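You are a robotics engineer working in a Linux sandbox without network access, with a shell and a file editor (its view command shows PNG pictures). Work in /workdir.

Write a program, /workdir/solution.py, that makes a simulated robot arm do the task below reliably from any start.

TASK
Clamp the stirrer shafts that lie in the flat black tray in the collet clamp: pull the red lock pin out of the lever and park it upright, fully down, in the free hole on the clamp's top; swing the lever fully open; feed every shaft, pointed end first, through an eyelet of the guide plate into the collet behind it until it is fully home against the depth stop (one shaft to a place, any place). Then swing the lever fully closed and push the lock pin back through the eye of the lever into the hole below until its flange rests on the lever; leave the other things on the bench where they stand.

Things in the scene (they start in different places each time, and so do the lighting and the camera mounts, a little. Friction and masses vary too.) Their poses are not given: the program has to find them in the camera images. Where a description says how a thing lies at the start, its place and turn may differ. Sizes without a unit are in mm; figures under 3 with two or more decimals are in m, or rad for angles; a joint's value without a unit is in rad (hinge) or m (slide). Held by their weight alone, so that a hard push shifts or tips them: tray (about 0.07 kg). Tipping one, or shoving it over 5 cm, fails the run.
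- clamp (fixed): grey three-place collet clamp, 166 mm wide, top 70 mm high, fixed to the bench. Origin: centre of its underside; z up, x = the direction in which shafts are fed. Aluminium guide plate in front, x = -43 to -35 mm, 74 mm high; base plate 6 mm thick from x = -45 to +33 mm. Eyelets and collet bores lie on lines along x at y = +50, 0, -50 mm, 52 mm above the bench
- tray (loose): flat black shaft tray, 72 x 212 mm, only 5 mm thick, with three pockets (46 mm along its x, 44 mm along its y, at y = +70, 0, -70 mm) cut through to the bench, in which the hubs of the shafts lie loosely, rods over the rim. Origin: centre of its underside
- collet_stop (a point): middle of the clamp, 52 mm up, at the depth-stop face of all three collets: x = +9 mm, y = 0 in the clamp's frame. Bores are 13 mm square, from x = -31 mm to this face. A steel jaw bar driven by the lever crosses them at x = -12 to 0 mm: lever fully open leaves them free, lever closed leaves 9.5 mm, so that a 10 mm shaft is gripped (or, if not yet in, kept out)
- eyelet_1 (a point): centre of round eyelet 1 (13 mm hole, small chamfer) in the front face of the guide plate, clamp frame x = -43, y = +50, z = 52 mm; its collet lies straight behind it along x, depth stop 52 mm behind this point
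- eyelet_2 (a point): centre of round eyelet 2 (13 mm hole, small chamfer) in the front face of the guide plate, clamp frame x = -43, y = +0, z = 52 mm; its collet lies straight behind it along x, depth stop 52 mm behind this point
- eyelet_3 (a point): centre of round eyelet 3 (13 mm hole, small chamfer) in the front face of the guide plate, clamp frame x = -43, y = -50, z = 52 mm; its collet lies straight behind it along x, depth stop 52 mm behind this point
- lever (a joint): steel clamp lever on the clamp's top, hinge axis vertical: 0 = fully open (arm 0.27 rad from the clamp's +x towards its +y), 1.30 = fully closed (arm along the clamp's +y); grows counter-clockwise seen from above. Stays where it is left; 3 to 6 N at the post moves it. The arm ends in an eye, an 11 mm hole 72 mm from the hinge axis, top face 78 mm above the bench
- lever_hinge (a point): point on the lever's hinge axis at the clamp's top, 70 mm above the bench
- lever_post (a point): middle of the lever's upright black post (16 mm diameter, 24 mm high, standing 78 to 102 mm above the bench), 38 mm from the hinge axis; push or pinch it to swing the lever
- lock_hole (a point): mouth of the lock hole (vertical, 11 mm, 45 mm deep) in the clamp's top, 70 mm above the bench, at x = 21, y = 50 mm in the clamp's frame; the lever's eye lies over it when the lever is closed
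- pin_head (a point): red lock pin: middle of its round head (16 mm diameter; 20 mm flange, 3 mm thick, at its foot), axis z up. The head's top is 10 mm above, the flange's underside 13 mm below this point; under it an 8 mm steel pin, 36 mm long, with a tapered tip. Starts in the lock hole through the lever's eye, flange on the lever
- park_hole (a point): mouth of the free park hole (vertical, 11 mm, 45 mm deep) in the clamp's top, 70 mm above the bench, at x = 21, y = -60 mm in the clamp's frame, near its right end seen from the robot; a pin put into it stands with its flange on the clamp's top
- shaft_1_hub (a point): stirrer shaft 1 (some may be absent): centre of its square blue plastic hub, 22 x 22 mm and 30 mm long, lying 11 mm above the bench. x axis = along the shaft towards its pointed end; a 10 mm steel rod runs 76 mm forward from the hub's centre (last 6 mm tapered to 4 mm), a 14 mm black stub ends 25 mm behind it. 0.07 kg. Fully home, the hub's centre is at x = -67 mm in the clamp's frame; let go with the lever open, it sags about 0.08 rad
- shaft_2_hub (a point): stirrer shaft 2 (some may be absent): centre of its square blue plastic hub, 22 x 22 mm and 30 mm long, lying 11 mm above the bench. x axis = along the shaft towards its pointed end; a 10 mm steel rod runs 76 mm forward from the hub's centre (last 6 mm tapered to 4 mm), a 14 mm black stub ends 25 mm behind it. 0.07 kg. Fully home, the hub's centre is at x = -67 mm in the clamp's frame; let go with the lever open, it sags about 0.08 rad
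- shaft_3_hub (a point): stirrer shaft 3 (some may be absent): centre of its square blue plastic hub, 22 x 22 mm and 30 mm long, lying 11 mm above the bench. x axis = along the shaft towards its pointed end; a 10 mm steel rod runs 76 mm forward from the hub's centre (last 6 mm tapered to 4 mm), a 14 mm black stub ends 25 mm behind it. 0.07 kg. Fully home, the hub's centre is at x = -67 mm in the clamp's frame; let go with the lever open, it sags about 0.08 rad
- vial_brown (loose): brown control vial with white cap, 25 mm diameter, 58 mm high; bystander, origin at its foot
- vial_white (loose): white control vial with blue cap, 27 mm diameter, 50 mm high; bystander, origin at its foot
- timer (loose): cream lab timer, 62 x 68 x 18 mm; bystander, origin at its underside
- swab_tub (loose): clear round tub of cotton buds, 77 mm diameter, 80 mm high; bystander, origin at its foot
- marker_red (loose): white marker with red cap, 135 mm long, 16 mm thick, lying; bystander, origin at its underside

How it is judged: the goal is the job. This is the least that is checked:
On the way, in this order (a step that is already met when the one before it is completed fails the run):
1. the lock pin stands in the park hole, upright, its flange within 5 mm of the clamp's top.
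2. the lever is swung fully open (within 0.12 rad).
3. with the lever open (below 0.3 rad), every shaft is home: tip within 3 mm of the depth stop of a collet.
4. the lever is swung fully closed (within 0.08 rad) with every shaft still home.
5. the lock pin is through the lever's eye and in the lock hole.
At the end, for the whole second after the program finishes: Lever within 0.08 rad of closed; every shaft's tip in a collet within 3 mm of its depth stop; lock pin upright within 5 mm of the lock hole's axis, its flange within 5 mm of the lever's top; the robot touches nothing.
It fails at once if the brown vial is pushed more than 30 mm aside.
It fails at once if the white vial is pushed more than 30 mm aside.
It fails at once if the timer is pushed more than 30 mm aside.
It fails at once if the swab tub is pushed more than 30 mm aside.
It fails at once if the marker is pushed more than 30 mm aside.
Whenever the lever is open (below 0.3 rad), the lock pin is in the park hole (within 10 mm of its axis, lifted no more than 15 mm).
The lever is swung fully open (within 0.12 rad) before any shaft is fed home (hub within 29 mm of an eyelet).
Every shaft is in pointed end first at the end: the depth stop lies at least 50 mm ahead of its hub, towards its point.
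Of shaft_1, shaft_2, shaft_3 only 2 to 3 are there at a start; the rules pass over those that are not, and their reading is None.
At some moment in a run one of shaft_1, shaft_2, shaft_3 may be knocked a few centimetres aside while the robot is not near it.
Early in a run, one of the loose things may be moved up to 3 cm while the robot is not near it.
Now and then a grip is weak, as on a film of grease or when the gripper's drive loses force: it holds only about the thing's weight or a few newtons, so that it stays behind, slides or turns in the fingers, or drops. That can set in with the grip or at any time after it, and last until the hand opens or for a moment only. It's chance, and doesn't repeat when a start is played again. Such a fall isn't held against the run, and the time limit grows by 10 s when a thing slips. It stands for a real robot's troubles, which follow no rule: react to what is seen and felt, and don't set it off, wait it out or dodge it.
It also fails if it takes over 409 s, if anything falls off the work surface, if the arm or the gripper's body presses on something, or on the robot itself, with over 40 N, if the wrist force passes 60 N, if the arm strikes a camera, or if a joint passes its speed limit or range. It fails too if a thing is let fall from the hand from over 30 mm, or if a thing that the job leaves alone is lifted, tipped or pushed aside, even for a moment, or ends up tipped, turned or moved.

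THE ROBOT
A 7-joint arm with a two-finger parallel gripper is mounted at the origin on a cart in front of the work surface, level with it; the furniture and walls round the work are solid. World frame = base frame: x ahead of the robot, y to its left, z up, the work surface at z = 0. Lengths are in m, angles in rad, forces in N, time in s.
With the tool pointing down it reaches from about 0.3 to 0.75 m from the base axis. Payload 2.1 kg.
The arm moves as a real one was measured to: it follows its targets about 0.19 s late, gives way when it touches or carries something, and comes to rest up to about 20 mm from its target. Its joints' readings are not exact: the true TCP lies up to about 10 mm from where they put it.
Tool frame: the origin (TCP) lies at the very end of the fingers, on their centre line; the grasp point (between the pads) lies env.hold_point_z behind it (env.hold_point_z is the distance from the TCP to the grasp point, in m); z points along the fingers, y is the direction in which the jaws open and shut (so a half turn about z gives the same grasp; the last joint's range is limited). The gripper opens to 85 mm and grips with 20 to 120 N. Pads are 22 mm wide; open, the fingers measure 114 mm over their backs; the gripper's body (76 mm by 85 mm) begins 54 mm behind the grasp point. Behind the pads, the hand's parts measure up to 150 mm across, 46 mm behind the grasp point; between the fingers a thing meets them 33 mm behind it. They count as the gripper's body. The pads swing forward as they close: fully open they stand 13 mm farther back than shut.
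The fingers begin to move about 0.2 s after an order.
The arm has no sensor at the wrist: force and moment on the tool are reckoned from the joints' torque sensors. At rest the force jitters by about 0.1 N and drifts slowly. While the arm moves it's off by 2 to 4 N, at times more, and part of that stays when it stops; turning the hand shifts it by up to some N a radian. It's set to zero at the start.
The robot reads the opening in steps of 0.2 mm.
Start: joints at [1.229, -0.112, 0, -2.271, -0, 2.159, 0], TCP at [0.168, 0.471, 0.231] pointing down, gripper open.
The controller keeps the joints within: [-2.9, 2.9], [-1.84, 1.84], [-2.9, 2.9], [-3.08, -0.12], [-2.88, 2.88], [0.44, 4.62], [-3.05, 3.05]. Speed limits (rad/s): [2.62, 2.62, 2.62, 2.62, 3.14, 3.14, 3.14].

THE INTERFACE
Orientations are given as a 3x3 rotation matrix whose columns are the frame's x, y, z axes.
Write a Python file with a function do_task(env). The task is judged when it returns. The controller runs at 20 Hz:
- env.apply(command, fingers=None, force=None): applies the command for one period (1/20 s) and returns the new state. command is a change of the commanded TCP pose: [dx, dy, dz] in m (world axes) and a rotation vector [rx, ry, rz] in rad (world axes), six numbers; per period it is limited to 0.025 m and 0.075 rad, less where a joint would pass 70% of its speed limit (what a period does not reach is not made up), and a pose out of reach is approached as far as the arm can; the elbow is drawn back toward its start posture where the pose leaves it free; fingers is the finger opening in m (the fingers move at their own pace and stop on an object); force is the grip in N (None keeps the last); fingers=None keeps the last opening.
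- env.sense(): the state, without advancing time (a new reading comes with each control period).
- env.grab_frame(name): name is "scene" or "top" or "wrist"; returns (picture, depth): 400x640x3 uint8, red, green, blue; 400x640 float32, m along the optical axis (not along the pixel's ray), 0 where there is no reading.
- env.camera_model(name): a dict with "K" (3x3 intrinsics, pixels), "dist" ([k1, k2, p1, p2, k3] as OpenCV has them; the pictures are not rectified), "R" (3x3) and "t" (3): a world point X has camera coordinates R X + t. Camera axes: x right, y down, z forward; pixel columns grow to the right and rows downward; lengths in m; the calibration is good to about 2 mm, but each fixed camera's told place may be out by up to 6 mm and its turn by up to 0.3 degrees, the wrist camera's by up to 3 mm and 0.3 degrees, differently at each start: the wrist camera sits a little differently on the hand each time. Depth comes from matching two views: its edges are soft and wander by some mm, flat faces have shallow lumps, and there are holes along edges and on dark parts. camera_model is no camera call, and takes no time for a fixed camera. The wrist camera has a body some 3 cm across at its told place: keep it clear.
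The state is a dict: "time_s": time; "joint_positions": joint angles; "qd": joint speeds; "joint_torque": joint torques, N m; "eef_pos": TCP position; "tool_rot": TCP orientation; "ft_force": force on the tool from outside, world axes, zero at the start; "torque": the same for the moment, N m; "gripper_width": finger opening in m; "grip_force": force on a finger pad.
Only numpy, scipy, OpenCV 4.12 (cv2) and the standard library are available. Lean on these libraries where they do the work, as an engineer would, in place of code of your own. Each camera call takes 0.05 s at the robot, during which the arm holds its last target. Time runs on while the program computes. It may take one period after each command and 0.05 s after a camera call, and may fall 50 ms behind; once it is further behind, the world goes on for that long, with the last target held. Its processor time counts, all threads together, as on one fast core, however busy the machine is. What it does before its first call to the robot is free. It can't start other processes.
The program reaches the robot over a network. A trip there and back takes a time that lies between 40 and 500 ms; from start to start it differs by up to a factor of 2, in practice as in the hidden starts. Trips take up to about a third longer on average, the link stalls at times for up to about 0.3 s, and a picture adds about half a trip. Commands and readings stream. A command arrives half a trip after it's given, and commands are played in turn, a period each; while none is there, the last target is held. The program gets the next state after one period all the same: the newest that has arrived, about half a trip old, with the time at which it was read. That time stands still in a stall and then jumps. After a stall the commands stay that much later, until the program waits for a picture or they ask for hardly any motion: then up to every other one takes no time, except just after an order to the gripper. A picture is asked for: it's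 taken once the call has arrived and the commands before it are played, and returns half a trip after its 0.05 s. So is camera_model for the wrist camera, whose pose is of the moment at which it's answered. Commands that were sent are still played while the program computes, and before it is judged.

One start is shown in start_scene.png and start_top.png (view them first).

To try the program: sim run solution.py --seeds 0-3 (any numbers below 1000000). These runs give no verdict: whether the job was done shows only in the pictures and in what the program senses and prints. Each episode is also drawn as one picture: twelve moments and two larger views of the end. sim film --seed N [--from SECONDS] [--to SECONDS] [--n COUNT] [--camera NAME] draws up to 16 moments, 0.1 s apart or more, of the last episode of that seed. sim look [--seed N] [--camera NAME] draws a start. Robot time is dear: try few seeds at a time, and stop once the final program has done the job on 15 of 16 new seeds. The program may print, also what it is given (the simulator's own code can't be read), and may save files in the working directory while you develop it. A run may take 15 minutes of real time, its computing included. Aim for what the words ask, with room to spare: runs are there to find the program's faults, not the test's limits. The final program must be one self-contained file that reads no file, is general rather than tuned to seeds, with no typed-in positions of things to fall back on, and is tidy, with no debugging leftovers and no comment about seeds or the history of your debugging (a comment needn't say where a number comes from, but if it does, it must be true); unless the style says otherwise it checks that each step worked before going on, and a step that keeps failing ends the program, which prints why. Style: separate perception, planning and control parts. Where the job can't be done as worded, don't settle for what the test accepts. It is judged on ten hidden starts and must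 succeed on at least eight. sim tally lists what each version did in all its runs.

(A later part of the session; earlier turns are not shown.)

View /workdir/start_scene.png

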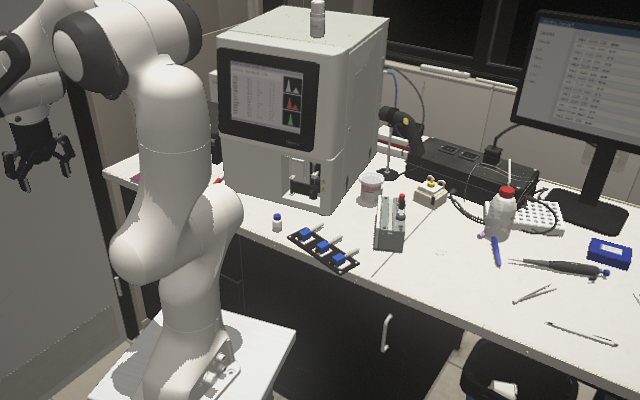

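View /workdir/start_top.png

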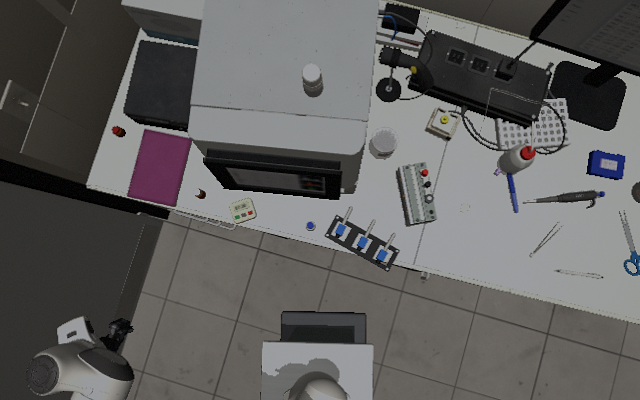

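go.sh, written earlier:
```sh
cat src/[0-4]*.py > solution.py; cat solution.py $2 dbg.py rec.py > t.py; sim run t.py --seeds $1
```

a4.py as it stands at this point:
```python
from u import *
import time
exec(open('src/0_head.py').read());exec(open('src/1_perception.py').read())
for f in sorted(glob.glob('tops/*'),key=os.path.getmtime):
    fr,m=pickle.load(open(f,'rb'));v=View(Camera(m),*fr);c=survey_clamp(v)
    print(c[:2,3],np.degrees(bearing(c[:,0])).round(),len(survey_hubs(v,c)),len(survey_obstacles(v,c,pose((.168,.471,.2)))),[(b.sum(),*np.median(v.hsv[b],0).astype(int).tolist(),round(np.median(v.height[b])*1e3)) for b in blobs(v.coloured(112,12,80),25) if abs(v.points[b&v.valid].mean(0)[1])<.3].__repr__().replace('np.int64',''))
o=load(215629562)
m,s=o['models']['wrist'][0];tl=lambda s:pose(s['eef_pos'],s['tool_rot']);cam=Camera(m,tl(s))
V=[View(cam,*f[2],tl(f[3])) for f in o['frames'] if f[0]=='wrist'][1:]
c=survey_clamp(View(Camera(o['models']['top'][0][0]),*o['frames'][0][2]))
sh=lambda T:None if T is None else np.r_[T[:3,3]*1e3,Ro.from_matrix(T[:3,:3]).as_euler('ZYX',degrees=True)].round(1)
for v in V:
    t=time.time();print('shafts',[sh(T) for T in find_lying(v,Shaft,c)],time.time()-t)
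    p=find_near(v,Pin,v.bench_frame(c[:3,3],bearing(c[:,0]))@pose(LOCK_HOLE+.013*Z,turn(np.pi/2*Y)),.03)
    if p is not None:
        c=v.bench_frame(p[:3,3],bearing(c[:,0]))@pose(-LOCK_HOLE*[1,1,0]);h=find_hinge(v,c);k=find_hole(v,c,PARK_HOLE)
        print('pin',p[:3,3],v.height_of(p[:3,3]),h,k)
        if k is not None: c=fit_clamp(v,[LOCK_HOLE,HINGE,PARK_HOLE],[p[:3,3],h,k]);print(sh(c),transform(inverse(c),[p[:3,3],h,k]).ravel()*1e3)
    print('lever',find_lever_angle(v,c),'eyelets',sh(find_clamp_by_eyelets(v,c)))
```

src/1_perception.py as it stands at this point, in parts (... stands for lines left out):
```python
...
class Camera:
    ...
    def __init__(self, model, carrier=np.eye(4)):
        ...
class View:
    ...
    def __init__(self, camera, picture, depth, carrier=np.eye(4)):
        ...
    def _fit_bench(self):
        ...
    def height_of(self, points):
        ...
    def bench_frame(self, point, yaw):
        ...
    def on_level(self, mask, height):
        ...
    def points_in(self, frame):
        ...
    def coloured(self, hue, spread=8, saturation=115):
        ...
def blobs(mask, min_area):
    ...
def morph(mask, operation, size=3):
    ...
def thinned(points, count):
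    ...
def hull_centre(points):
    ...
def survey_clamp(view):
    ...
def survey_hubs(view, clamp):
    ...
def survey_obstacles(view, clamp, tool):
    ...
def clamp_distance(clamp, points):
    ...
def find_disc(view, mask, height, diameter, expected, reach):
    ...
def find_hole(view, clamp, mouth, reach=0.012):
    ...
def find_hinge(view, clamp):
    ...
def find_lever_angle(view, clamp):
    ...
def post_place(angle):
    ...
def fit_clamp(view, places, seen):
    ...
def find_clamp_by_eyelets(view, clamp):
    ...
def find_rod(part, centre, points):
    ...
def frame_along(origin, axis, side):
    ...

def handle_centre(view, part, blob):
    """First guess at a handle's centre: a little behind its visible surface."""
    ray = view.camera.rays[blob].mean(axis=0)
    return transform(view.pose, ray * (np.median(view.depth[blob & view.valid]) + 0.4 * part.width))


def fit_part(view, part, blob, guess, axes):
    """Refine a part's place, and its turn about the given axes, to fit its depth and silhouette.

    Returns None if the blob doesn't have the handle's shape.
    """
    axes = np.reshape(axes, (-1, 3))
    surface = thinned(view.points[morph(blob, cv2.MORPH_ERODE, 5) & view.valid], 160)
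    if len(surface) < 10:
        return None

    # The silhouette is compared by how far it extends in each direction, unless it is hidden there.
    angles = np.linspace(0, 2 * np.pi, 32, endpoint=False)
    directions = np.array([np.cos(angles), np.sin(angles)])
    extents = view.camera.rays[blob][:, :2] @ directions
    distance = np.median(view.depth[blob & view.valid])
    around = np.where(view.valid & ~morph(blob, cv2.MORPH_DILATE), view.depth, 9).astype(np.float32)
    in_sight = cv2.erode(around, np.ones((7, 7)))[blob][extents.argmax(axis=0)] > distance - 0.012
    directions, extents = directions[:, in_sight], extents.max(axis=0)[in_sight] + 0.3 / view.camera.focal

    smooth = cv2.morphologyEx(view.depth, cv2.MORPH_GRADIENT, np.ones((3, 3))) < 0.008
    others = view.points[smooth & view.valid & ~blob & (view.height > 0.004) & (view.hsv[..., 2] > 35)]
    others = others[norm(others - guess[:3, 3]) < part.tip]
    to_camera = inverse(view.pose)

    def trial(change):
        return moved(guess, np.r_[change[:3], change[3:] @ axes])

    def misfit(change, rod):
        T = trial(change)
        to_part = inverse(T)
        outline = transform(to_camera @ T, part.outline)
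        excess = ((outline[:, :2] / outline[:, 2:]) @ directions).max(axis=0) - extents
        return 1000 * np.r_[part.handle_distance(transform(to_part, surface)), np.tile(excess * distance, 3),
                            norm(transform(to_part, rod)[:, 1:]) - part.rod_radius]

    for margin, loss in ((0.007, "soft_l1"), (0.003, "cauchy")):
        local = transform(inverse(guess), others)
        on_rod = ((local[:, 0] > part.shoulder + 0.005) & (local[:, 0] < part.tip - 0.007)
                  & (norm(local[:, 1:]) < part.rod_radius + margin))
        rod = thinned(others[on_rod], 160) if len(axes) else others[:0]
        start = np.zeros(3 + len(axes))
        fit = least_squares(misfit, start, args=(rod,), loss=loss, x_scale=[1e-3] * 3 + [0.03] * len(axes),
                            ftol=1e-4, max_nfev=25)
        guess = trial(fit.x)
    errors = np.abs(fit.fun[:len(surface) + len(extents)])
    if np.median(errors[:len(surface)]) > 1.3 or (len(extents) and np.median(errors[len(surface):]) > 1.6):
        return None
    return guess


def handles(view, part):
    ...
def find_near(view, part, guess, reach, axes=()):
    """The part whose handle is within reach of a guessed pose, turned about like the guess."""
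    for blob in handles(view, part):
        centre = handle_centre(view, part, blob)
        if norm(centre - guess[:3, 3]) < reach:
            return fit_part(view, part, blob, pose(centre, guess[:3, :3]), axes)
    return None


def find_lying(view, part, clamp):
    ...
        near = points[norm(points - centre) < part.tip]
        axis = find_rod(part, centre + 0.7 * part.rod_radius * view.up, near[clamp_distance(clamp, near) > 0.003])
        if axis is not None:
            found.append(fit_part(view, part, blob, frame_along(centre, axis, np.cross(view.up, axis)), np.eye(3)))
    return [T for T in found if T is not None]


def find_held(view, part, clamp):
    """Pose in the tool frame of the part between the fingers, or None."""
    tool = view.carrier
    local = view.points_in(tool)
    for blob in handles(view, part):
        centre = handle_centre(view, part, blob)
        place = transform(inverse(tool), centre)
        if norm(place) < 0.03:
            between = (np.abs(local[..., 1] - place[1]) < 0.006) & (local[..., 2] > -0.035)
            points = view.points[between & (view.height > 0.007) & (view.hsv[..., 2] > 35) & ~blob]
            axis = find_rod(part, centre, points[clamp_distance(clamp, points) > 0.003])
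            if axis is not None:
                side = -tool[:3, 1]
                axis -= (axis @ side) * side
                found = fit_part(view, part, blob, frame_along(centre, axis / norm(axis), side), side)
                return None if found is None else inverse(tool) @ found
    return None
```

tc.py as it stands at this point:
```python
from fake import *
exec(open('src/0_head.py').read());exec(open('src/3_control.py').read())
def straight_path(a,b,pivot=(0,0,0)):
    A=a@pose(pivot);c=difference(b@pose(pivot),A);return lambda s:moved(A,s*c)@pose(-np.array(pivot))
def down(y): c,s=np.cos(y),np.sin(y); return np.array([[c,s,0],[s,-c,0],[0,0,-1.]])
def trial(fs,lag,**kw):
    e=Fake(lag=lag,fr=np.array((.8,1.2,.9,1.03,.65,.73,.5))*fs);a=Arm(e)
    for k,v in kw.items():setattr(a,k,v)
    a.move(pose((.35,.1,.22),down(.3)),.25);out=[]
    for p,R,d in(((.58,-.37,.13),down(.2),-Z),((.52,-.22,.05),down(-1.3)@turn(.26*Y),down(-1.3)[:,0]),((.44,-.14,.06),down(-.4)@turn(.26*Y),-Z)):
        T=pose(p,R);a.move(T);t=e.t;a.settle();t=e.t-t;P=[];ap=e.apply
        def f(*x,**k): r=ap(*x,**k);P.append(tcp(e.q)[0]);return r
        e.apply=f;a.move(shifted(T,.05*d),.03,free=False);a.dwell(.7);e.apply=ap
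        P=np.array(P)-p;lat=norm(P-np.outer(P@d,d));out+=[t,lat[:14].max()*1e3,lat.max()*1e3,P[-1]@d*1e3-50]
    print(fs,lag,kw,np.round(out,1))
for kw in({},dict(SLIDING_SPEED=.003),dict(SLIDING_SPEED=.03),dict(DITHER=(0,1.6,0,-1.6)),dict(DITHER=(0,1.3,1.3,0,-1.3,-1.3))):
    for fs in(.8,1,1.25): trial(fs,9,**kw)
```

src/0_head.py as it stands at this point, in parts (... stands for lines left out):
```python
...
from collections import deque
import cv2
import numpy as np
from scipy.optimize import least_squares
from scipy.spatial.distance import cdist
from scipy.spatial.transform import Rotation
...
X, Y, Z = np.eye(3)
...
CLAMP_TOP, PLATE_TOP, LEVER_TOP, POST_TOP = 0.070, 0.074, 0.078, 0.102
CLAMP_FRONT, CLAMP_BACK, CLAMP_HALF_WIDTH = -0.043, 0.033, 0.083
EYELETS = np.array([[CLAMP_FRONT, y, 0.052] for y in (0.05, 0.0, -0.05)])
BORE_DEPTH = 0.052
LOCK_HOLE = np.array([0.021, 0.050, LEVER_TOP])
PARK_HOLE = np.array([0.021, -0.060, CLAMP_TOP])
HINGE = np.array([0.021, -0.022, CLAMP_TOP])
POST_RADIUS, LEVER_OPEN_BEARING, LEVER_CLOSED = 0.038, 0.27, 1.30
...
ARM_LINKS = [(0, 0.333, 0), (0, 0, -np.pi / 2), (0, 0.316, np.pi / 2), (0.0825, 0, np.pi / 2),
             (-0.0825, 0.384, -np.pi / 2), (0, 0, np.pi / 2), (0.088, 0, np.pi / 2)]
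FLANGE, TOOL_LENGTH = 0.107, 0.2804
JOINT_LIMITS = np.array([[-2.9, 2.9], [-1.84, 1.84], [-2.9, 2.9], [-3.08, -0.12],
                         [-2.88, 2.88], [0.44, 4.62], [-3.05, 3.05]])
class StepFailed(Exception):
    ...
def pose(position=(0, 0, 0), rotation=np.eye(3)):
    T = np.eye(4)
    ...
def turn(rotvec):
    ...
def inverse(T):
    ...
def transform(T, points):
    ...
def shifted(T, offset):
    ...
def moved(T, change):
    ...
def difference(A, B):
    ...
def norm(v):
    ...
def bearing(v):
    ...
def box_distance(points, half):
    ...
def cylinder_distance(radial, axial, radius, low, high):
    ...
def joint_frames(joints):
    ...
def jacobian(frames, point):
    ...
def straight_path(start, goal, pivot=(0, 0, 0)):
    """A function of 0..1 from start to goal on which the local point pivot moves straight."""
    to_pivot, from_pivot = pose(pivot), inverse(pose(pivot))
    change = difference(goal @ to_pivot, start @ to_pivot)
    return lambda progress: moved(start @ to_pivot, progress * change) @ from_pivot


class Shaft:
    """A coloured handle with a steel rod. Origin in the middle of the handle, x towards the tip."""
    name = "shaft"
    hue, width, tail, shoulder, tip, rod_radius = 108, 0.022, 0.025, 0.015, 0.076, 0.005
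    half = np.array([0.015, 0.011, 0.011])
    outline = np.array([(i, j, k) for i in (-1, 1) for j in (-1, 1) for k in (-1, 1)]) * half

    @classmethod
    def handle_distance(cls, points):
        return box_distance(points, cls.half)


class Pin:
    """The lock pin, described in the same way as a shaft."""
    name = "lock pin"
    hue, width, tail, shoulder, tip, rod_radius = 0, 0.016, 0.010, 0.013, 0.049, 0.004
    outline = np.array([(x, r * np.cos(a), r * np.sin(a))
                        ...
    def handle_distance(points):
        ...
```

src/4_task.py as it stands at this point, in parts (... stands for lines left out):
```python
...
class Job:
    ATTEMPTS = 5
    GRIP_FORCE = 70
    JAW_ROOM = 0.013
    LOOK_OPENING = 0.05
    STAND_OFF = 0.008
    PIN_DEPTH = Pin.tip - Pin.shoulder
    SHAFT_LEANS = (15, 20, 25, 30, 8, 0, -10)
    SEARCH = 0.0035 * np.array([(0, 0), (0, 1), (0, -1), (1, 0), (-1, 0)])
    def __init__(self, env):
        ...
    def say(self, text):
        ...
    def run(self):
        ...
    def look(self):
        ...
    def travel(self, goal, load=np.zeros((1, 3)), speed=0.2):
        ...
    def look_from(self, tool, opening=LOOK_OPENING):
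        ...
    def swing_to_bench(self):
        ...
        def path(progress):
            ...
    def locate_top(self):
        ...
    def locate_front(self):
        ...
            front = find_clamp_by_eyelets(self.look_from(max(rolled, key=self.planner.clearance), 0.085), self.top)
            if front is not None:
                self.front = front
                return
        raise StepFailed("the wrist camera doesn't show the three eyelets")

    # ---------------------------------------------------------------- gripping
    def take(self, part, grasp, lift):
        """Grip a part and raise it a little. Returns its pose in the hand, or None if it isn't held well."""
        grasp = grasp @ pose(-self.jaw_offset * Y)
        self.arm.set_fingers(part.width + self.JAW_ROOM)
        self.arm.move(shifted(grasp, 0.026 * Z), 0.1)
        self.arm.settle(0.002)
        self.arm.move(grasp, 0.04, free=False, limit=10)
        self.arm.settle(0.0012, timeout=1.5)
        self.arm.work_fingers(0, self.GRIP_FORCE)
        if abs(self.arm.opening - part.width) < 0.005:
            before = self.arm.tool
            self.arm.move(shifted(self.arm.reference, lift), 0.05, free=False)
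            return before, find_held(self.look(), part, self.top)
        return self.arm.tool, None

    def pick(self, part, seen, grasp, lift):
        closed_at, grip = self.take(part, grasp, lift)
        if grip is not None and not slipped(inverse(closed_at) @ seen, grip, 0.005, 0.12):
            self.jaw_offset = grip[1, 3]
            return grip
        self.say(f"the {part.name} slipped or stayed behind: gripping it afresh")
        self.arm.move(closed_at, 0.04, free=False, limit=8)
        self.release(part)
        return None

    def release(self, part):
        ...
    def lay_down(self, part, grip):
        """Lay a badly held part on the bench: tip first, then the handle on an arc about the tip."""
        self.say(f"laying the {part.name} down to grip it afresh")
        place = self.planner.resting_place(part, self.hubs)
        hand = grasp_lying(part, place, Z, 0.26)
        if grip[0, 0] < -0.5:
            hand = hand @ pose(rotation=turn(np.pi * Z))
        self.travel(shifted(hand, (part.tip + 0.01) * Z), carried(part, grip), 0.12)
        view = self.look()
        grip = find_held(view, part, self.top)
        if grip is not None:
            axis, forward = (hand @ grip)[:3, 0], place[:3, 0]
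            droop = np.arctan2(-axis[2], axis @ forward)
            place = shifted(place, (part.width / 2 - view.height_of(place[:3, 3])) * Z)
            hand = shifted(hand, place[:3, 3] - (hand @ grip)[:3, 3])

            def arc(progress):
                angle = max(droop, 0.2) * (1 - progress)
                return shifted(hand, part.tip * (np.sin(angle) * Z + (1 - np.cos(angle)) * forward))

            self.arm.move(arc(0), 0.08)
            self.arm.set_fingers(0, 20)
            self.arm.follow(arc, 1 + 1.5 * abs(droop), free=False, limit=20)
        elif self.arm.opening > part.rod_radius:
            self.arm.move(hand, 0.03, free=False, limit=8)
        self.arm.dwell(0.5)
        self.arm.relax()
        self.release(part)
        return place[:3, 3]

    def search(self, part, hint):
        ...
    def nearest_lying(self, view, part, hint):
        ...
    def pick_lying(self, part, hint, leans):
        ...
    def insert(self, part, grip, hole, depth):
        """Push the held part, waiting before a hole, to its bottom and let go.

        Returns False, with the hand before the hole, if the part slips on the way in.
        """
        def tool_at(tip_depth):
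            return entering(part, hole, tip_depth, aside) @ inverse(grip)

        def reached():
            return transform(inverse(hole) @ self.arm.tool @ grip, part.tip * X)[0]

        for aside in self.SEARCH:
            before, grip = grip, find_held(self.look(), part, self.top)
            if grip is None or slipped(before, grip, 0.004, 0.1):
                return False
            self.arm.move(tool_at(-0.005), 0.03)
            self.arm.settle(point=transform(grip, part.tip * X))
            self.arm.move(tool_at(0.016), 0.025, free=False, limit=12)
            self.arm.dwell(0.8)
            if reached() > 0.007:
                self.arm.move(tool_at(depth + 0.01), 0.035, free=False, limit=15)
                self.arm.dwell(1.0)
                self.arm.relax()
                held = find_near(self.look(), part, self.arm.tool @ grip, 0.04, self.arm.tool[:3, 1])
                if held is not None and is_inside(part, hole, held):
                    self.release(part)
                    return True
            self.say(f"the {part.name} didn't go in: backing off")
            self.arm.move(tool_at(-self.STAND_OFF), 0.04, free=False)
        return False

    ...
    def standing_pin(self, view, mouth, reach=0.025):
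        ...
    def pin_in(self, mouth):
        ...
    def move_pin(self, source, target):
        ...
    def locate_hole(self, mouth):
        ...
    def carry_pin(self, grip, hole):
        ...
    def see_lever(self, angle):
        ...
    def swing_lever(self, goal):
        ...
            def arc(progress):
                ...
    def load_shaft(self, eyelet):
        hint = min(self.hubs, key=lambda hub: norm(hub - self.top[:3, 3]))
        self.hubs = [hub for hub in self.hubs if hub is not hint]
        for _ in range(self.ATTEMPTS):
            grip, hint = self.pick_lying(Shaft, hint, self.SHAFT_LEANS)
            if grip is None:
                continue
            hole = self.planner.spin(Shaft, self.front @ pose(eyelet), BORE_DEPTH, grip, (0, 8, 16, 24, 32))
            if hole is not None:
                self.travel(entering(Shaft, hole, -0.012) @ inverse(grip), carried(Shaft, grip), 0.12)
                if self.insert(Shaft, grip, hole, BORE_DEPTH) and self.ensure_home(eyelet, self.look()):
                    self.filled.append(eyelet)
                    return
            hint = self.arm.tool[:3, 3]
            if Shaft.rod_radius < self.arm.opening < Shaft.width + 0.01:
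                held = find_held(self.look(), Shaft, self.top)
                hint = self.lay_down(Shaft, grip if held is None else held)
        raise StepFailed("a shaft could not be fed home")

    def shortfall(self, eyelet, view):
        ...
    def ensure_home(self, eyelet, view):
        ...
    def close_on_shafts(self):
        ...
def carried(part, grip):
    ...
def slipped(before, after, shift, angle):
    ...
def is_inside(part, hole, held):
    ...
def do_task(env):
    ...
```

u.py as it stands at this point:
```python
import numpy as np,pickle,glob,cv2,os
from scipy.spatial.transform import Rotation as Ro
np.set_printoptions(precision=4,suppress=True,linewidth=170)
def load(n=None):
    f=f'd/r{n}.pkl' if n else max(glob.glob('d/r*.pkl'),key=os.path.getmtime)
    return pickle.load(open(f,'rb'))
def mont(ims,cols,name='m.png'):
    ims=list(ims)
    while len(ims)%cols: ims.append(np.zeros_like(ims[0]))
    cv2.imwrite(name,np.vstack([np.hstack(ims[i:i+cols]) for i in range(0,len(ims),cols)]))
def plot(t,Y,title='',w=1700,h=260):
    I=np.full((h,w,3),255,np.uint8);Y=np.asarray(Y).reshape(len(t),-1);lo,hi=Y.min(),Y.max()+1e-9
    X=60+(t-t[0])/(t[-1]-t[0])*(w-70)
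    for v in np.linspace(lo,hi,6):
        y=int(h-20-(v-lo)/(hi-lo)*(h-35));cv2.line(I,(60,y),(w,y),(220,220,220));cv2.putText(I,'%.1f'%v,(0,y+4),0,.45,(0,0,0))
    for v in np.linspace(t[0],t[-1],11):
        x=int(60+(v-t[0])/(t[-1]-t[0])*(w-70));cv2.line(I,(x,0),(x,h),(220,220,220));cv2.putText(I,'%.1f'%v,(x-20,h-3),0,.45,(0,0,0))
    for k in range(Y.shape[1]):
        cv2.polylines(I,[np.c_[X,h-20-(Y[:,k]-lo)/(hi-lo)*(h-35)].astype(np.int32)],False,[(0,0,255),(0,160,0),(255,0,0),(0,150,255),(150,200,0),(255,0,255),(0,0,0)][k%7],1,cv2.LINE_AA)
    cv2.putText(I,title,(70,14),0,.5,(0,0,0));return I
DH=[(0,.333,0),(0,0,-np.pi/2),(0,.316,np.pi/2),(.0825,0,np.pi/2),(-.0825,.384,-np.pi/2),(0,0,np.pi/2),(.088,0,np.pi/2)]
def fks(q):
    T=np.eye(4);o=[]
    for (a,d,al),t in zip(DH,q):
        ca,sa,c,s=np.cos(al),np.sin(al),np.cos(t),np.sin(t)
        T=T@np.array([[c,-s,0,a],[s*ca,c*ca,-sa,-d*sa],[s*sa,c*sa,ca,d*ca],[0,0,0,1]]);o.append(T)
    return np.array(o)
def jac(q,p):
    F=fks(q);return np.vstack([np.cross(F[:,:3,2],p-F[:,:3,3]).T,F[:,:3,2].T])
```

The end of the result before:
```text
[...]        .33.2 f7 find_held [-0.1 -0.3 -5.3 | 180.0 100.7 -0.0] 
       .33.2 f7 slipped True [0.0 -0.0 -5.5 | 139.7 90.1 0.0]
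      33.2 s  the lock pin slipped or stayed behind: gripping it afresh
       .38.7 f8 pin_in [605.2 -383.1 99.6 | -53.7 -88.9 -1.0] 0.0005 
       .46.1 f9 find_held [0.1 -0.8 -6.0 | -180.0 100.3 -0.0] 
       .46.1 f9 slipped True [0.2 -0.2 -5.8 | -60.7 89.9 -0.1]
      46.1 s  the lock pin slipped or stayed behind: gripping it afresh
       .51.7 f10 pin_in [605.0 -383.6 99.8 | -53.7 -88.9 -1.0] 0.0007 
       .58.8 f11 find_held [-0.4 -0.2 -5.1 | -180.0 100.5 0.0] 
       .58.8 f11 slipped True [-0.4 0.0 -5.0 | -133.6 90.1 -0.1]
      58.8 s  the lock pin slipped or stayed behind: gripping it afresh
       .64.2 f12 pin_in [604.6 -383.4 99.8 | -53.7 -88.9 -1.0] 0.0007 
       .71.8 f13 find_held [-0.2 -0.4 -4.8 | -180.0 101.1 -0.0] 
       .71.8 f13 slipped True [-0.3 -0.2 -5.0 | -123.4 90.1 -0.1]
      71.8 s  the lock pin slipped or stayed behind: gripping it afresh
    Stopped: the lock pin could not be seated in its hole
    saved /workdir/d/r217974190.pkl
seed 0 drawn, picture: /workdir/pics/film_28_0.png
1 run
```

```bash
cd /workdir; cat > v.py <<'E'
from u import *
import sys
for f in sorted(glob.glob('src/[0-4]*.py')): exec(open(f).read())
tl=lambda s:pose(s['eef_pos'],s['tool_rot'])
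def views(n=None):
    o=load(n);m,s=o['models']['wrist'][0];cam=Camera(m,tl(s))
    c=survey_clamp(View(Camera(o['models']['top'][0][0]),*o['frames'][0][2]))
    return o,c,lambda i:View(cam,*o['frames'][i][2],tl(o['frames'][i][3]))
sh=lambda T:None if T is None else np.r_[T[:3,3]*1e3,Ro.from_matrix(T[:3,:3]).as_euler('ZYX',degrees=True)].round(1)
def zoom(v):
    d=v.depth;D=cv2.applyColorMap(np.clip((d-.1)/.16*255,0,255).astype(np.uint8),cv2.COLORMAP_TURBO)*(d>0)[...,None].astype(np.uint8)
    return cv2.resize(np.hstack([cv2.convertScaleAbs(v.picture[170:380,270:410,::-1],alpha=1.5),D[170:380,270:410]]),None,fx=3,fy=3,interpolation=0)
if __name__=='__main__':
    o,c,V=views(int(sys.argv[1]));z=sys.argv[2]=='z'
    ims=[zoom(V(int(i))) if z else V(int(i)).picture[...,::-1].copy() for i in sys.argv[3:]]
    for im,i in zip(ims,sys.argv[3:]):cv2.putText(im,i,(5,20),0,.7,(0,255,255),2)
    mont(ims,2 if z or len(ims)<5 else 3)
E
python3 v.py 0 z 3 4
```

View /workdir/m.png

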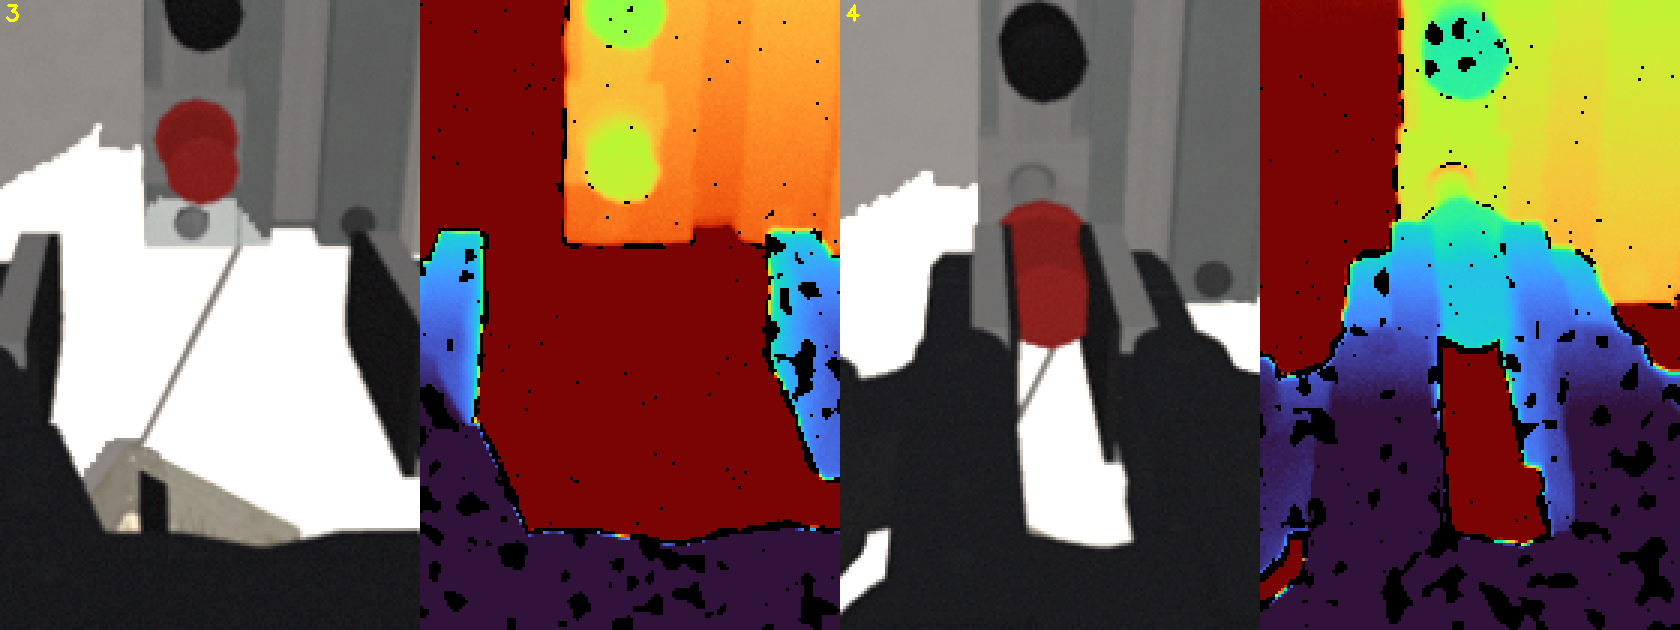

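```bash
cd /workdir; python3 - <<'E'
s=open('src/1_perception.py').read()
s=s.replace("""        rod = thinned(others[on_rod], 160) if len(axes) else others[:0]
""","""        sight = guess[:3, 3] - view.pose[:3, 3]
        end_on = sight @ guess[:3, 0] / norm(sight) > np.cos(2 * part.width / part.tip)
        rod = others[:0] if end_on else thinned(others[on_rod], 160)
""")
open('src/1_perception.py','w').write(s)
E
python3 -c "
from v import *
o,c,V=views()
for i in(4,7,9,11,13):
    g=find_held(V(i),Pin,c);print(g[:3,3]*1e3,np.degrees(np.arctan2(g[2,0],g[0,0])))
L=o['log'][200:420];t=np.array([l[3]['time_s'] for l in L])
mont([plot(t,[l[3]['eef_pos'][i]*1e3 for l in L],h=200) for i in range(3)]+[plot(t,[l[3]['ft_force'] for l in L]),plot(t,[(l[3]['gripper_width']*1e3,l[3]['grip_force']) for l in L])],1,'m2.png')
"
```

View /workdir/m2.png

```text
[ 1.3948 -0.903  -5.4612] 88.8034749917936
[ 0.0885 -0.7548 -5.5189] 87.8630417410354
[ 0.4357 -0.8899 -5.9746] 88.21835556855478
[-0.2382 -0.8527 -5.1389] 88.36312274839828
[-0.1364 -0.7958 -4.9514] 88.3965003011018
```

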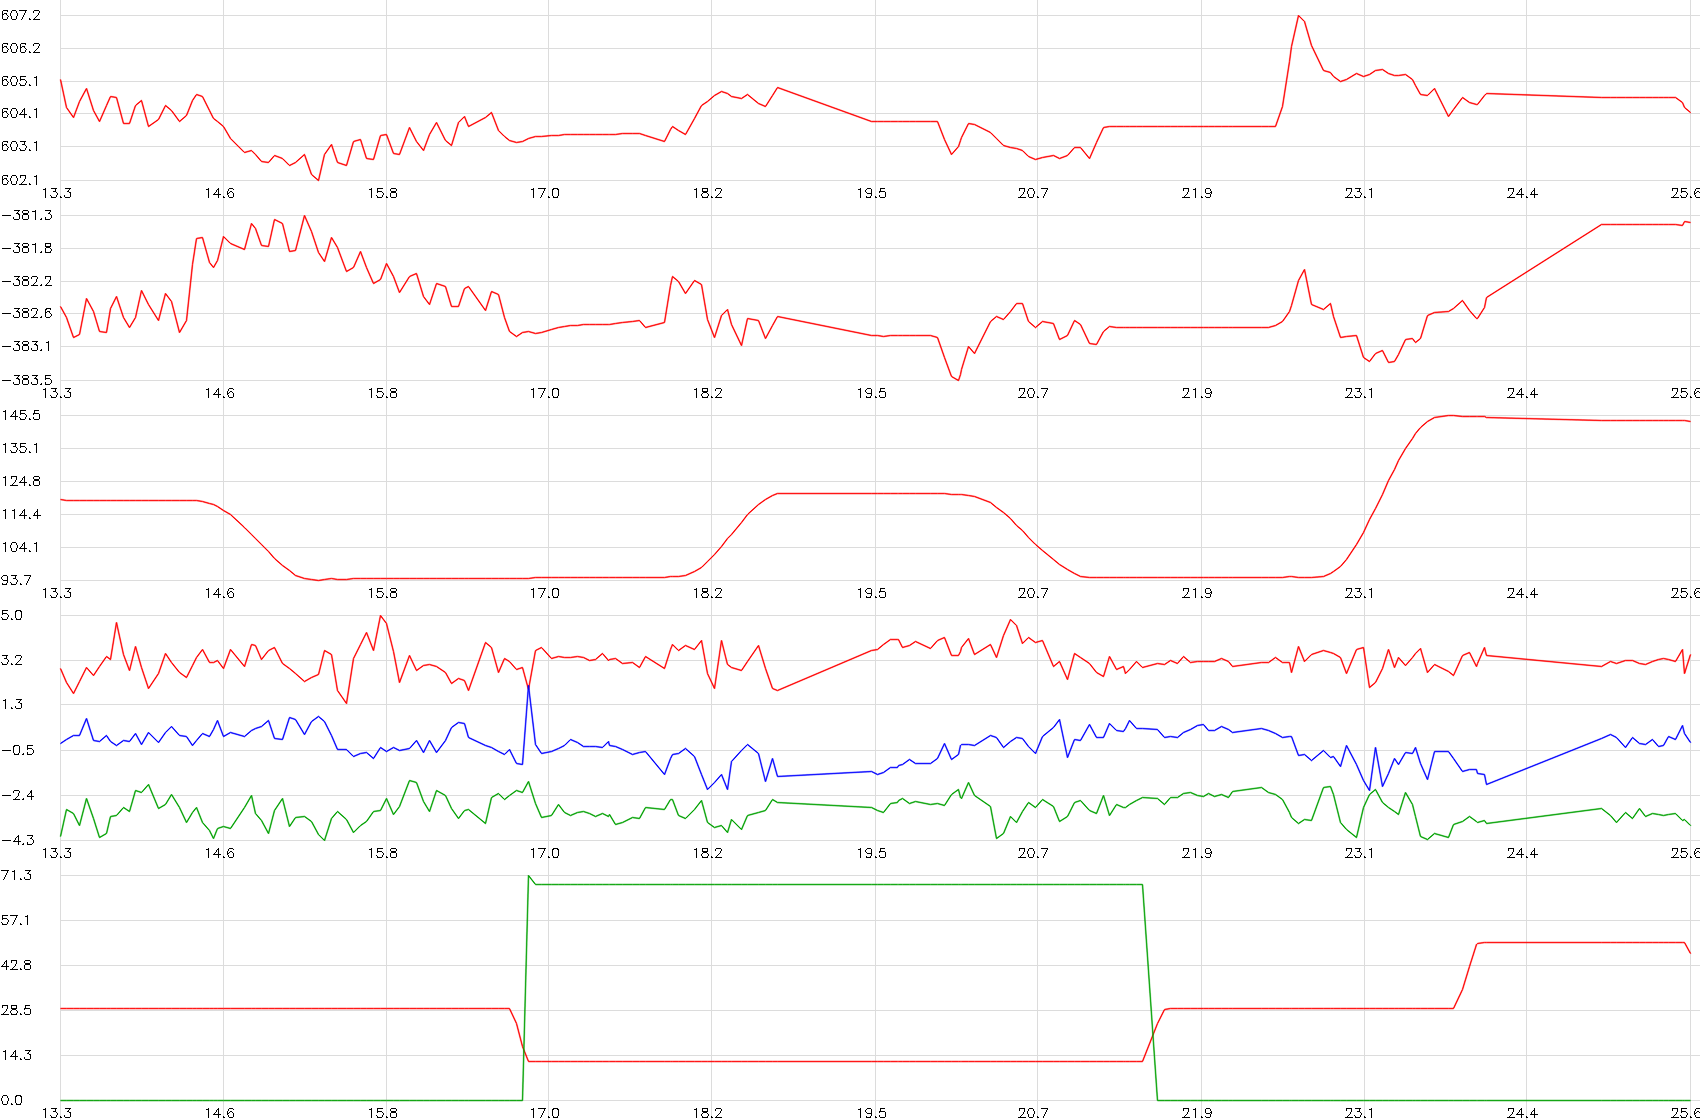

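```bash
cd /workdir; python3 - <<'E'
s=open('src/1_perception.py').read()
a=s.index("def find_held")
s=s[:a]+'''def find_held(view, part, clamp, expected):
    """Pose in the tool frame of the part between the fingers, or None. It can only tilt about the jaws."""
    tool = view.carrier
    local, side, expected_axis = view.points_in(tool), -tool[:3, 1], (tool @ expected)[:3, 0]

    def fit(axis, axes):
        axis = axis - (axis @ side) * side
        return fit_part(view, part, blob, frame_along(centre, axis / norm(axis), side), axes)

    for blob in handles(view, part):
        centre = handle_centre(view, part, blob)
        place = transform(inverse(tool), centre)
        if norm(place) > 0.03:
            continue
        between = (np.abs(local[..., 1] - place[1]) < 0.006) & (local[..., 2] > -0.035)
        points = view.points[between & (view.height > 0.007) & (view.hsv[..., 2] > 35) & ~blob]
        for axis in (find_rod(part, centre, points[clamp_distance(clamp, points) > 0.003]), expected_axis):
            found = None if axis is None else fit(axis, side)
            if found is not None and found[:3, 0] @ expected_axis > np.cos(part.tilt_doubt):
                found = fit(expected_axis, ())
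            if found is not None:
                return inverse(tool) @ found
    return None


'''
open('src/1_perception.py','w').write(s)
s=open('src/0_head.py').read()
s=s.replace("    half = np","    tilt_doubt = 0.0\n    half = np").replace("    outline = np.array([(x, r","    tilt_doubt = 0.07  # held, its rod is hidden, so a smaller tilt than this can't be told from none\n    outline = np.array([(x, r")
open('src/0_head.py','w').write(s)
s=open('src/4_task.py').read()
a=s.index("        if abs(self.arm.opening - part.width) < 0.005:");b=s.index("        self.say(f\"the {part.name} slipped or")
s=s[:a]+'''        closed_at = self.arm.tool
        expected = inverse(closed_at) @ seen
        if self.arm.opening > part.width / 2:
            self.arm.move(shifted(self.arm.reference, lift), 0.05, free=False)
            grip = find_held(self.look(), part, self.top, expected)
            if grip is not None and not slipped(expected, grip, 0.005, 0.12):
                self.jaw_offset = grip[1, 3]
                return grip
'''+s[b:]
s=s.replace("def take(self, part, grasp, lift)","def pick(self, part, seen, grasp, lift)")
s=s.replace("part, self.top)\n        if grip is not None:\n            axis","part, self.top, grip)\n        if grip is not None:\n            axis").replace("find_held(self.look(), part, self.top)","find_held(self.look(), part, self.top, grip)").replace("find_held(self.look(), Shaft, self.top)","find_held(self.look(), Shaft, self.top, grip)")
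open('src/4_task.py','w').write(s)
E
sh go.sh 0
```

```text
seed 0: stopped at 188.52 s: the program stopped with an error, or used up its computing time (188.52 s, 0.44 s of it while the program computed)
  peaks (forces smoothed over 0.04 s; joint_speed as a share of its limit): {'wrist_N': 9.28, 'joint_speed': 0.48}
  printed:
    Traceback (most recent call last):
      File "/workdir/t.py", line 1196, in do_task
        _pk.dump(dict(log=r.log,frames=r.frames,models=r.models),open(name,'wb')); print('saved',name)
        ~~~~~~~~^^^^^^^^^^^^^^^^^^^^^^^^^^^^^^^^^^^^^^^^^^^^^^^^^^^^^^^^^^^^^^^^^
    OSError: [Errno 27] File too large
       0.0 s  found the clamp and 2 shafts
       .8.0 f1 find_hole [ 496.1 -394.9   76.9] 
       .10.0 f2 find_hole [ 496.  -394.9   77.2] 
       .11.8 f3 pin_in [604.1 -381.9 99.7 | -54.0 -88.9 -1.0] 0.0007 
       .19.4 f4 find_held [0.4 -1.0 -5.4 | -0.0 89.9 -0.0] 
       .19.4 f4 slipped False [-0.0 -0.3 -5.3 | -75.3 89.7 -0.3]
       .24.1 f5 find_held [0.3 -0.7 -5.5 | 0.0 89.9 0.0] 
       .24.1 f5 slipped False [0.4 -1.0 -5.4 | -0.0 89.9 -0.0]
       .33.0 f6 is_inside True [-13.7 -1.4 0.7 | -0.4 1.3 -0.1]
       .37.2 f7 pin_in [496.5 -397.1 91.0 | -54.0 -88.9 -1.0] 0.0008 
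      37.2 s  the lock pin is parked
       .39.4 f8 see_lever [551.5 -369.6 7.3 | -83.1 1.2 0.5] 1.2876 
       .53.5 f9 see_lever [551.0 -370.9 6.8 | -83.1 1.0 0.0] 0.0162 
      53.5 s  the lever is open (0.02 rad)
       .55.8 f10 find_clamp_by_eyelets [553.1 -369.4 9.1 | -83.2 0.7 0.4] 
       .58.9 f11 find_lying [361.7 -198.5 17.6 | -49.3 -0.9 -0.6] [440.3 -150.5 17.9 | -43.6 1.3 1.9] 
       .61.3 f12 find_lying [439.8 -151.2 17.5 | -45.2 0.6 1.3] [361.1 -199.1 17.4 | -49.0 -1.1 0.9] 
       .68.5 f13 find_held [-1.5 -0.5 -1.4 | -0.0 16.6 0.0] 
       .68.5 f13 slipped False [-0.7 -1.5 -1.8 | -0.1 16.6 -0.8]
       .71.8 f14 find_held [-1.4 -0.4 -1.4 | -0.0 16.6 0.0] 
       .71.8 f14 slipped False [-1.5 -0.5 -1.4 | -0.0 16.6 0.0]
      81.0 s  the shaft didn't go in: backing off
       .84.0 f16 find_held [-1.4 -0.5 -1.4 | 0.0 16.6 -0.0] 
       .84.0 f16 slipped False [-1.4 -0.4 -1.4 | -0.0 16.6 0.0]
       .92.1 f17 is_inside True [-25.9 0.8 2.8 | 0.2 13.1 -0.1]
       .95.9 f18 shortfall 0.0018 
      95.9 s  shaft 1 of 2 is home
       .99.3 f19 find_lying [440.1 -148.6 17.9 | -46.8 0.7 1.3] 
       .101.8 f20 find_lying [439.0 -149.9 17.5 | -47.0 0.5 -0.2] 
       .108.8 f21 find_held [-2.1 -0.4 -1.8 | 0.0 15.3 0.0] 
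       .108.8 f21 slipped False [-1.8 0.2 -1.8 | -0.3 15.4 0.3]
       .111.4 f22 find_held [-1.7 -0.5 -1.7 | 0.0 15.2 0.0] 
       .111.4 f22 slipped False [-2.1 -0.4 -1.8 | 0.0 15.3 0.0]
     120.9 s  the shaft didn't go in: backing off
       .124.1 f24 find_held [-1.7 -0.5 -1.7 | -0.0 15.3 -0.0] 
       .124.1 f24 slipped False [-1.7 -0.5 -1.7 | 0.0 15.2 0.0]
       .132.5 f25 is_inside True [-25.5 0.2 2.3 | 0.4 13.0 -0.2]
       .136.2 f26 shortfall 0.0008 
     136.2 s  shaft 2 of 2 is home
       .142.9 f29 see_lever [552.8 -372.3 6.8 | -83.1 1.0 0.0] -0.0330 
       .157.3 f30 see_lever [554.0 -369.3 7.3 | -83.1 1.2 0.4] 1.2641 
     157.3 s  the lever is closed (1.26 rad)
       .159.4 f31 find_hole [ 602.9 -382.5   86.1] 
       .161.9 f32 pin_in [496.5 -397.3 90.9 | -54.0 -88.9 -1.0] 0.0007 
       .170.1 f33 find_held [-0.3 -0.9 -5.6 | -0.0 90.0 -0.0] 
       .170.1 f33 slipped False [-0.4 -0.4 -5.5 | -78.4 89.9 -0.1]
       .175.0 f34 find_held [-0.2 -0.9 -5.5 | 0.0 90.0 0.0] 
       .175.0 f34 slipped False [-0.3 -0.9 -5.6 | -0.0 90.0 -0.0]
       .184.0 f35 is_inside True [-13.6 -0.7 1.8 | -0.3 1.0 0.0]
       .188.3 f36 pin_in [604.4 -383.8 99.6 | -54.0 -88.9 -1.0] 0.0005 
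     188.3 s  the lever is locked: done
seed 0 drawn, picture: /workdir/pics/film_29_0.png
1 run
```

View /workdir/pics/film_29_0.png

```bash
cd /workdir; ls -laS d | head -3; df -h . | tail -1; rm $(ls -t d/r*.pkl | head -1)
python3 - <<'E'
s=open('rec.py').read()
s=s.replace("        _pk.dump(dict(log=r.log,frames=r.frames,","        fr=[(n,i,(cv2.imencode('.png',f[0])[1],cv2.imencode('.png',np.clip(f[1]*1e4+.5,0,65535).astype(np.uint16))[1]),st) for n,i,f,st in r.frames]\n        _pk.dump(dict(log=r.log,frames=fr[:70],")
open('rec.py','w').write(s)
s=open('u.py').read()
s=s.replace("    return pickle.load(open(f,'rb'))","    o=pickle.load(open(f,'rb'))\n    o['frames']=[(n,i,f if f[0].ndim==3 else (cv2.imdecode(f[0],-1),cv2.imdecode(f[1],-1).astype(np.float32)/1e4),s) for n,i,f,s in o['frames']]\n    return o")
open('u.py','w').write(s)
s=open('src/1_perception.py').read()
s=s.replace("def fit_part(view, part, blob, guess, axes):","def fit_part(view, part, blob, guess, axes, use_rod=True):")
s=s.replace("rod = others[:0] if end_on else thinned(others[on_rod], 160)","rod = thinned(others[on_rod], 160) if use_rod and not end_on else others[:0]")
s=s.replace("pose(centre, guess[:3, :3]), axes)","pose(centre, guess[:3, :3]), axes, use_rod=False)")
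open('src/1_perception.py','w').write(s)
E
sh go.sh 4,22 || true
```

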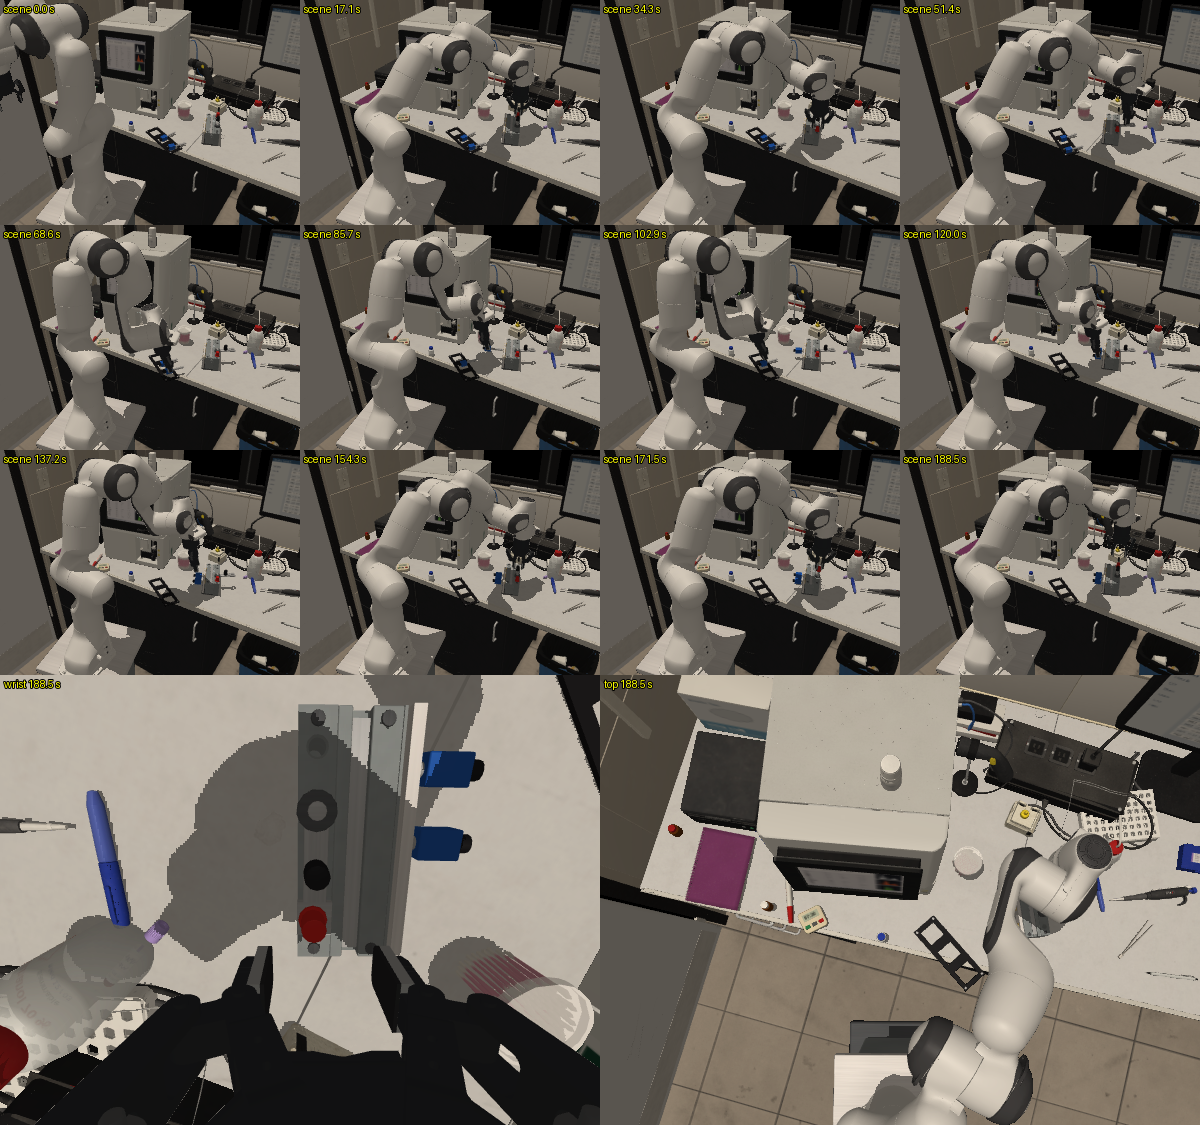

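```text
total 116624
-rw-r--r-- 1 agent agent 67108864 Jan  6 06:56 r218609023.pkl
-rw-r--r-- 1 agent agent 25961419 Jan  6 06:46 r217974190.pkl
/dev/vda        252G  2.6G   79G   4% /
seed 4: ran (17.57 s, 0.65 s of it while the program computed)
  peaks (forces smoothed over 0.04 s; joint_speed as a share of its limit): {'wrist_N': 1.54, 'joint_speed': 0.27}
  printed:
       0.0 s  found the clamp and 3 shafts
       .7.9 f1 find_hole [ 483.6 -355.4   73.9] 
       .10.1 f2 find_hole [ 482.9 -356.7   74.1] 
       .12.0 f3 find_hole [ 483.7 -356.4   74.1] 
       .13.9 f4 find_hole [ 483.5 -356.7   74.2] 
       .15.9 f5 find_hole [ 483.5 -356.8   74.3] 
    Stopped: the wrist camera doesn't show the lock pin, the hinge and the park hole
    saved /workdir/d/r218656650.pkl
seed 22: ran (224.6 s, 1.27 s of it while the program computed)
  peaks (forces smoothed over 0.04 s; joint_speed as a share of its limit): {'wrist_N': 10.84, 'joint_speed': 0.47}
  printed:
       0.0 s  found the clamp and 3 shafts
       .8.0 f1 find_hole [ 544.6 -350.3   75.8] 
       .10.2 f2 find_hole [ 544.4 -349.4   76. ] 
       .12.3 f3 pin_in [645.4 -305.9 97.9 | -55.2 -89.1 -0.8] 0.0006 
       .20.2 f4 find_held [-0.0 -0.6 -4.9 | 0.0 89.9 -0.0] 
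       .20.2 f4 slipped False [0.1 -0.3 -5.0 | -68.4 89.8 -0.2]
       .25.1 f5 find_held [0.1 0.1 -5.0 | -0.0 89.9 -0.0] 
       .25.1 f5 slipped False [-0.0 -0.6 -4.9 | 0.0 89.9 -0.0]
       .33.7 f6 is_inside True [-13.2 -1.8 1.2 | -0.4 2.1 0.0]
       .38.3 f7 pin_in [545.7 -351.1 89.1 | -55.2 -89.1 -0.8] 0.0006 
      38.3 s  the lock pin is parked
       .46.4 f11 see_lever [590.4 -309.2 5.8 | -66.4 1.0 0.1] 1.2637 
       .60.9 f12 see_lever [591.1 -308.7 5.4 | -66.4 0.9 0.1] -0.0133 
      60.9 s  the lever is open (-0.01 rad)
       .63.2 f13 find_clamp_by_eyelets [592.9 -307.9 7.2 | -66.5 0.7 0.5] 
       .66.3 f14 find_lying [385.0 -215.4 16.1 | -26.7 -1.0 -1.3] [470.8 -101.3 16.8 | -35.6 -0.9 1.4] [426.5 -160.4 16.3 | -21.8 -1.1 -0.3] 
       .68.5 f15 find_lying [385.8 -214.1 15.7 | -26.4 -0.9 -0.8] [426.9 -159.0 16.1 | -21.5 -1.0 0.9] 
       .77.5 f16 find_held [-0.2 -0.2 -1.5 | -0.0 16.2 -0.0] 
       .77.5 f16 slipped False [-0.3 -1.5 -1.9 | -0.6 16.6 -0.8]
       .81.4 f18 find_held [-0.2 -0.0 -1.4 | -0.0 16.1 0.0] 
       .81.4 f18 slipped False [-0.2 -0.2 -1.5 | -0.0 16.2 -0.0]
       .92.8 f19 is_inside True [-25.7 -0.3 -1.6 | -0.6 -0.4 -0.3]
       .96.8 f20 shortfall 0.0026 
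      96.8 s  the shaft is 3 mm short: pushing it home
       .109.7 f21 shortfall -0.0003 
     109.7 s  shaft 1 of 3 is home
       .112.7 f22 find_lying [471.5 -103.1 16.7 | -36.5 -1.1 -2.0] [385.0 -216.3 16.3 | -26.0 -1.2 -0.0] 
       .114.6 f23 find_lying [471.5 -103.1 16.3 | -36.2 -0.7 1.8] [384.9 -216.8 16.0 | -26.0 -1.0 -0.4] 
       .123.9 f24 find_held [-0.8 0.0 -2.5 | 0.0 16.5 -0.0] 
       .123.9 f24 slipped False [-0.9 1.0 -2.8 | -0.1 16.7 0.6]
       .127.2 f25 find_held [-0.8 0.1 -2.4 | 0.0 16.6 0.0] 
       .127.2 f25 slipped False [-0.8 0.0 -2.5 | 0.0 16.5 -0.0]
       .136.9 f26 is_inside True [-25.3 0.8 -1.2 | -0.2 0.1 0.1]
       .140.6 f27 shortfall 0.0019 
     140.6 s  shaft 2 of 3 is home
       .143.9 f28 find_lying [471.1 -100.0 16.6 | -36.5 -1.0 1.7] 
       .146.5 f29 find_lying [470.6 -100.6 16.0 | -35.7 -1.0 1.3] 
       .154.1 f30 find_held [-1.8 0.2 -1.6 | 0.0 16.7 -0.0] 
       .154.1 f30 slipped False [-2.0 1.2 -1.6 | -0.8 16.7 -1.2]
       .156.8 f31 find_held [-1.7 0.4 -1.5 | 0.0 16.7 -0.0] 
       .156.8 f31 slipped False [-1.8 0.2 -1.6 | 0.0 16.7 -0.0]
       .164.8 f32 is_inside True [-24.7 0.9 -1.5 | -0.4 0.1 -0.1]
       .168.7 f33 shortfall 0.0009 
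     168.7 s  shaft 3 of 3 is home
       .175.8 f36 see_lever [590.6 -309.3 5.4 | -66.4 0.9 0.1] 0.0075 
       .190.5 f37 see_lever [591.0 -309.5 5.7 | -66.4 1.0 0.1] 1.3083 
     190.5 s  the lever is closed (1.31 rad)
       .192.7 f38 find_hole [ 644.3 -307.    84.5] 
       .195.2 f39 pin_in [545.7 -351.3 89.2 | -55.2 -89.1 -0.8] 0.0006 
       .203.5 f40 find_held [0.5 -0.1 -5.5 | 0.0 90.0 -0.0] 
       .203.5 f40 slipped False [-0.2 0.3 -5.4 | -70.4 89.9 -0.1]
       .208.4 f41 find_held [0.5 -0.2 -5.5 | -0.0 90.0 -0.0] 
       .208.4 f41 slipped False [0.5 -0.1 -5.5 | 0.0 90.0 -0.0]
       .217.9 f42 is_inside True [-13.5 -0.8 1.4 | -0.4 3.3 0.0]
       .222.3 f43 pin_in [645.9 -307.6 97.9 | -55.2 -89.1 -0.8] 0.0005 
     222.3 s  the lever is locked: done
    saved /workdir/d/r219136312.pkl
seed 4 drawn, picture: /workdir/pics/film_31_4.png
seed 22 drawn, picture: /workdir/pics/film_31_22.png
2 run
```

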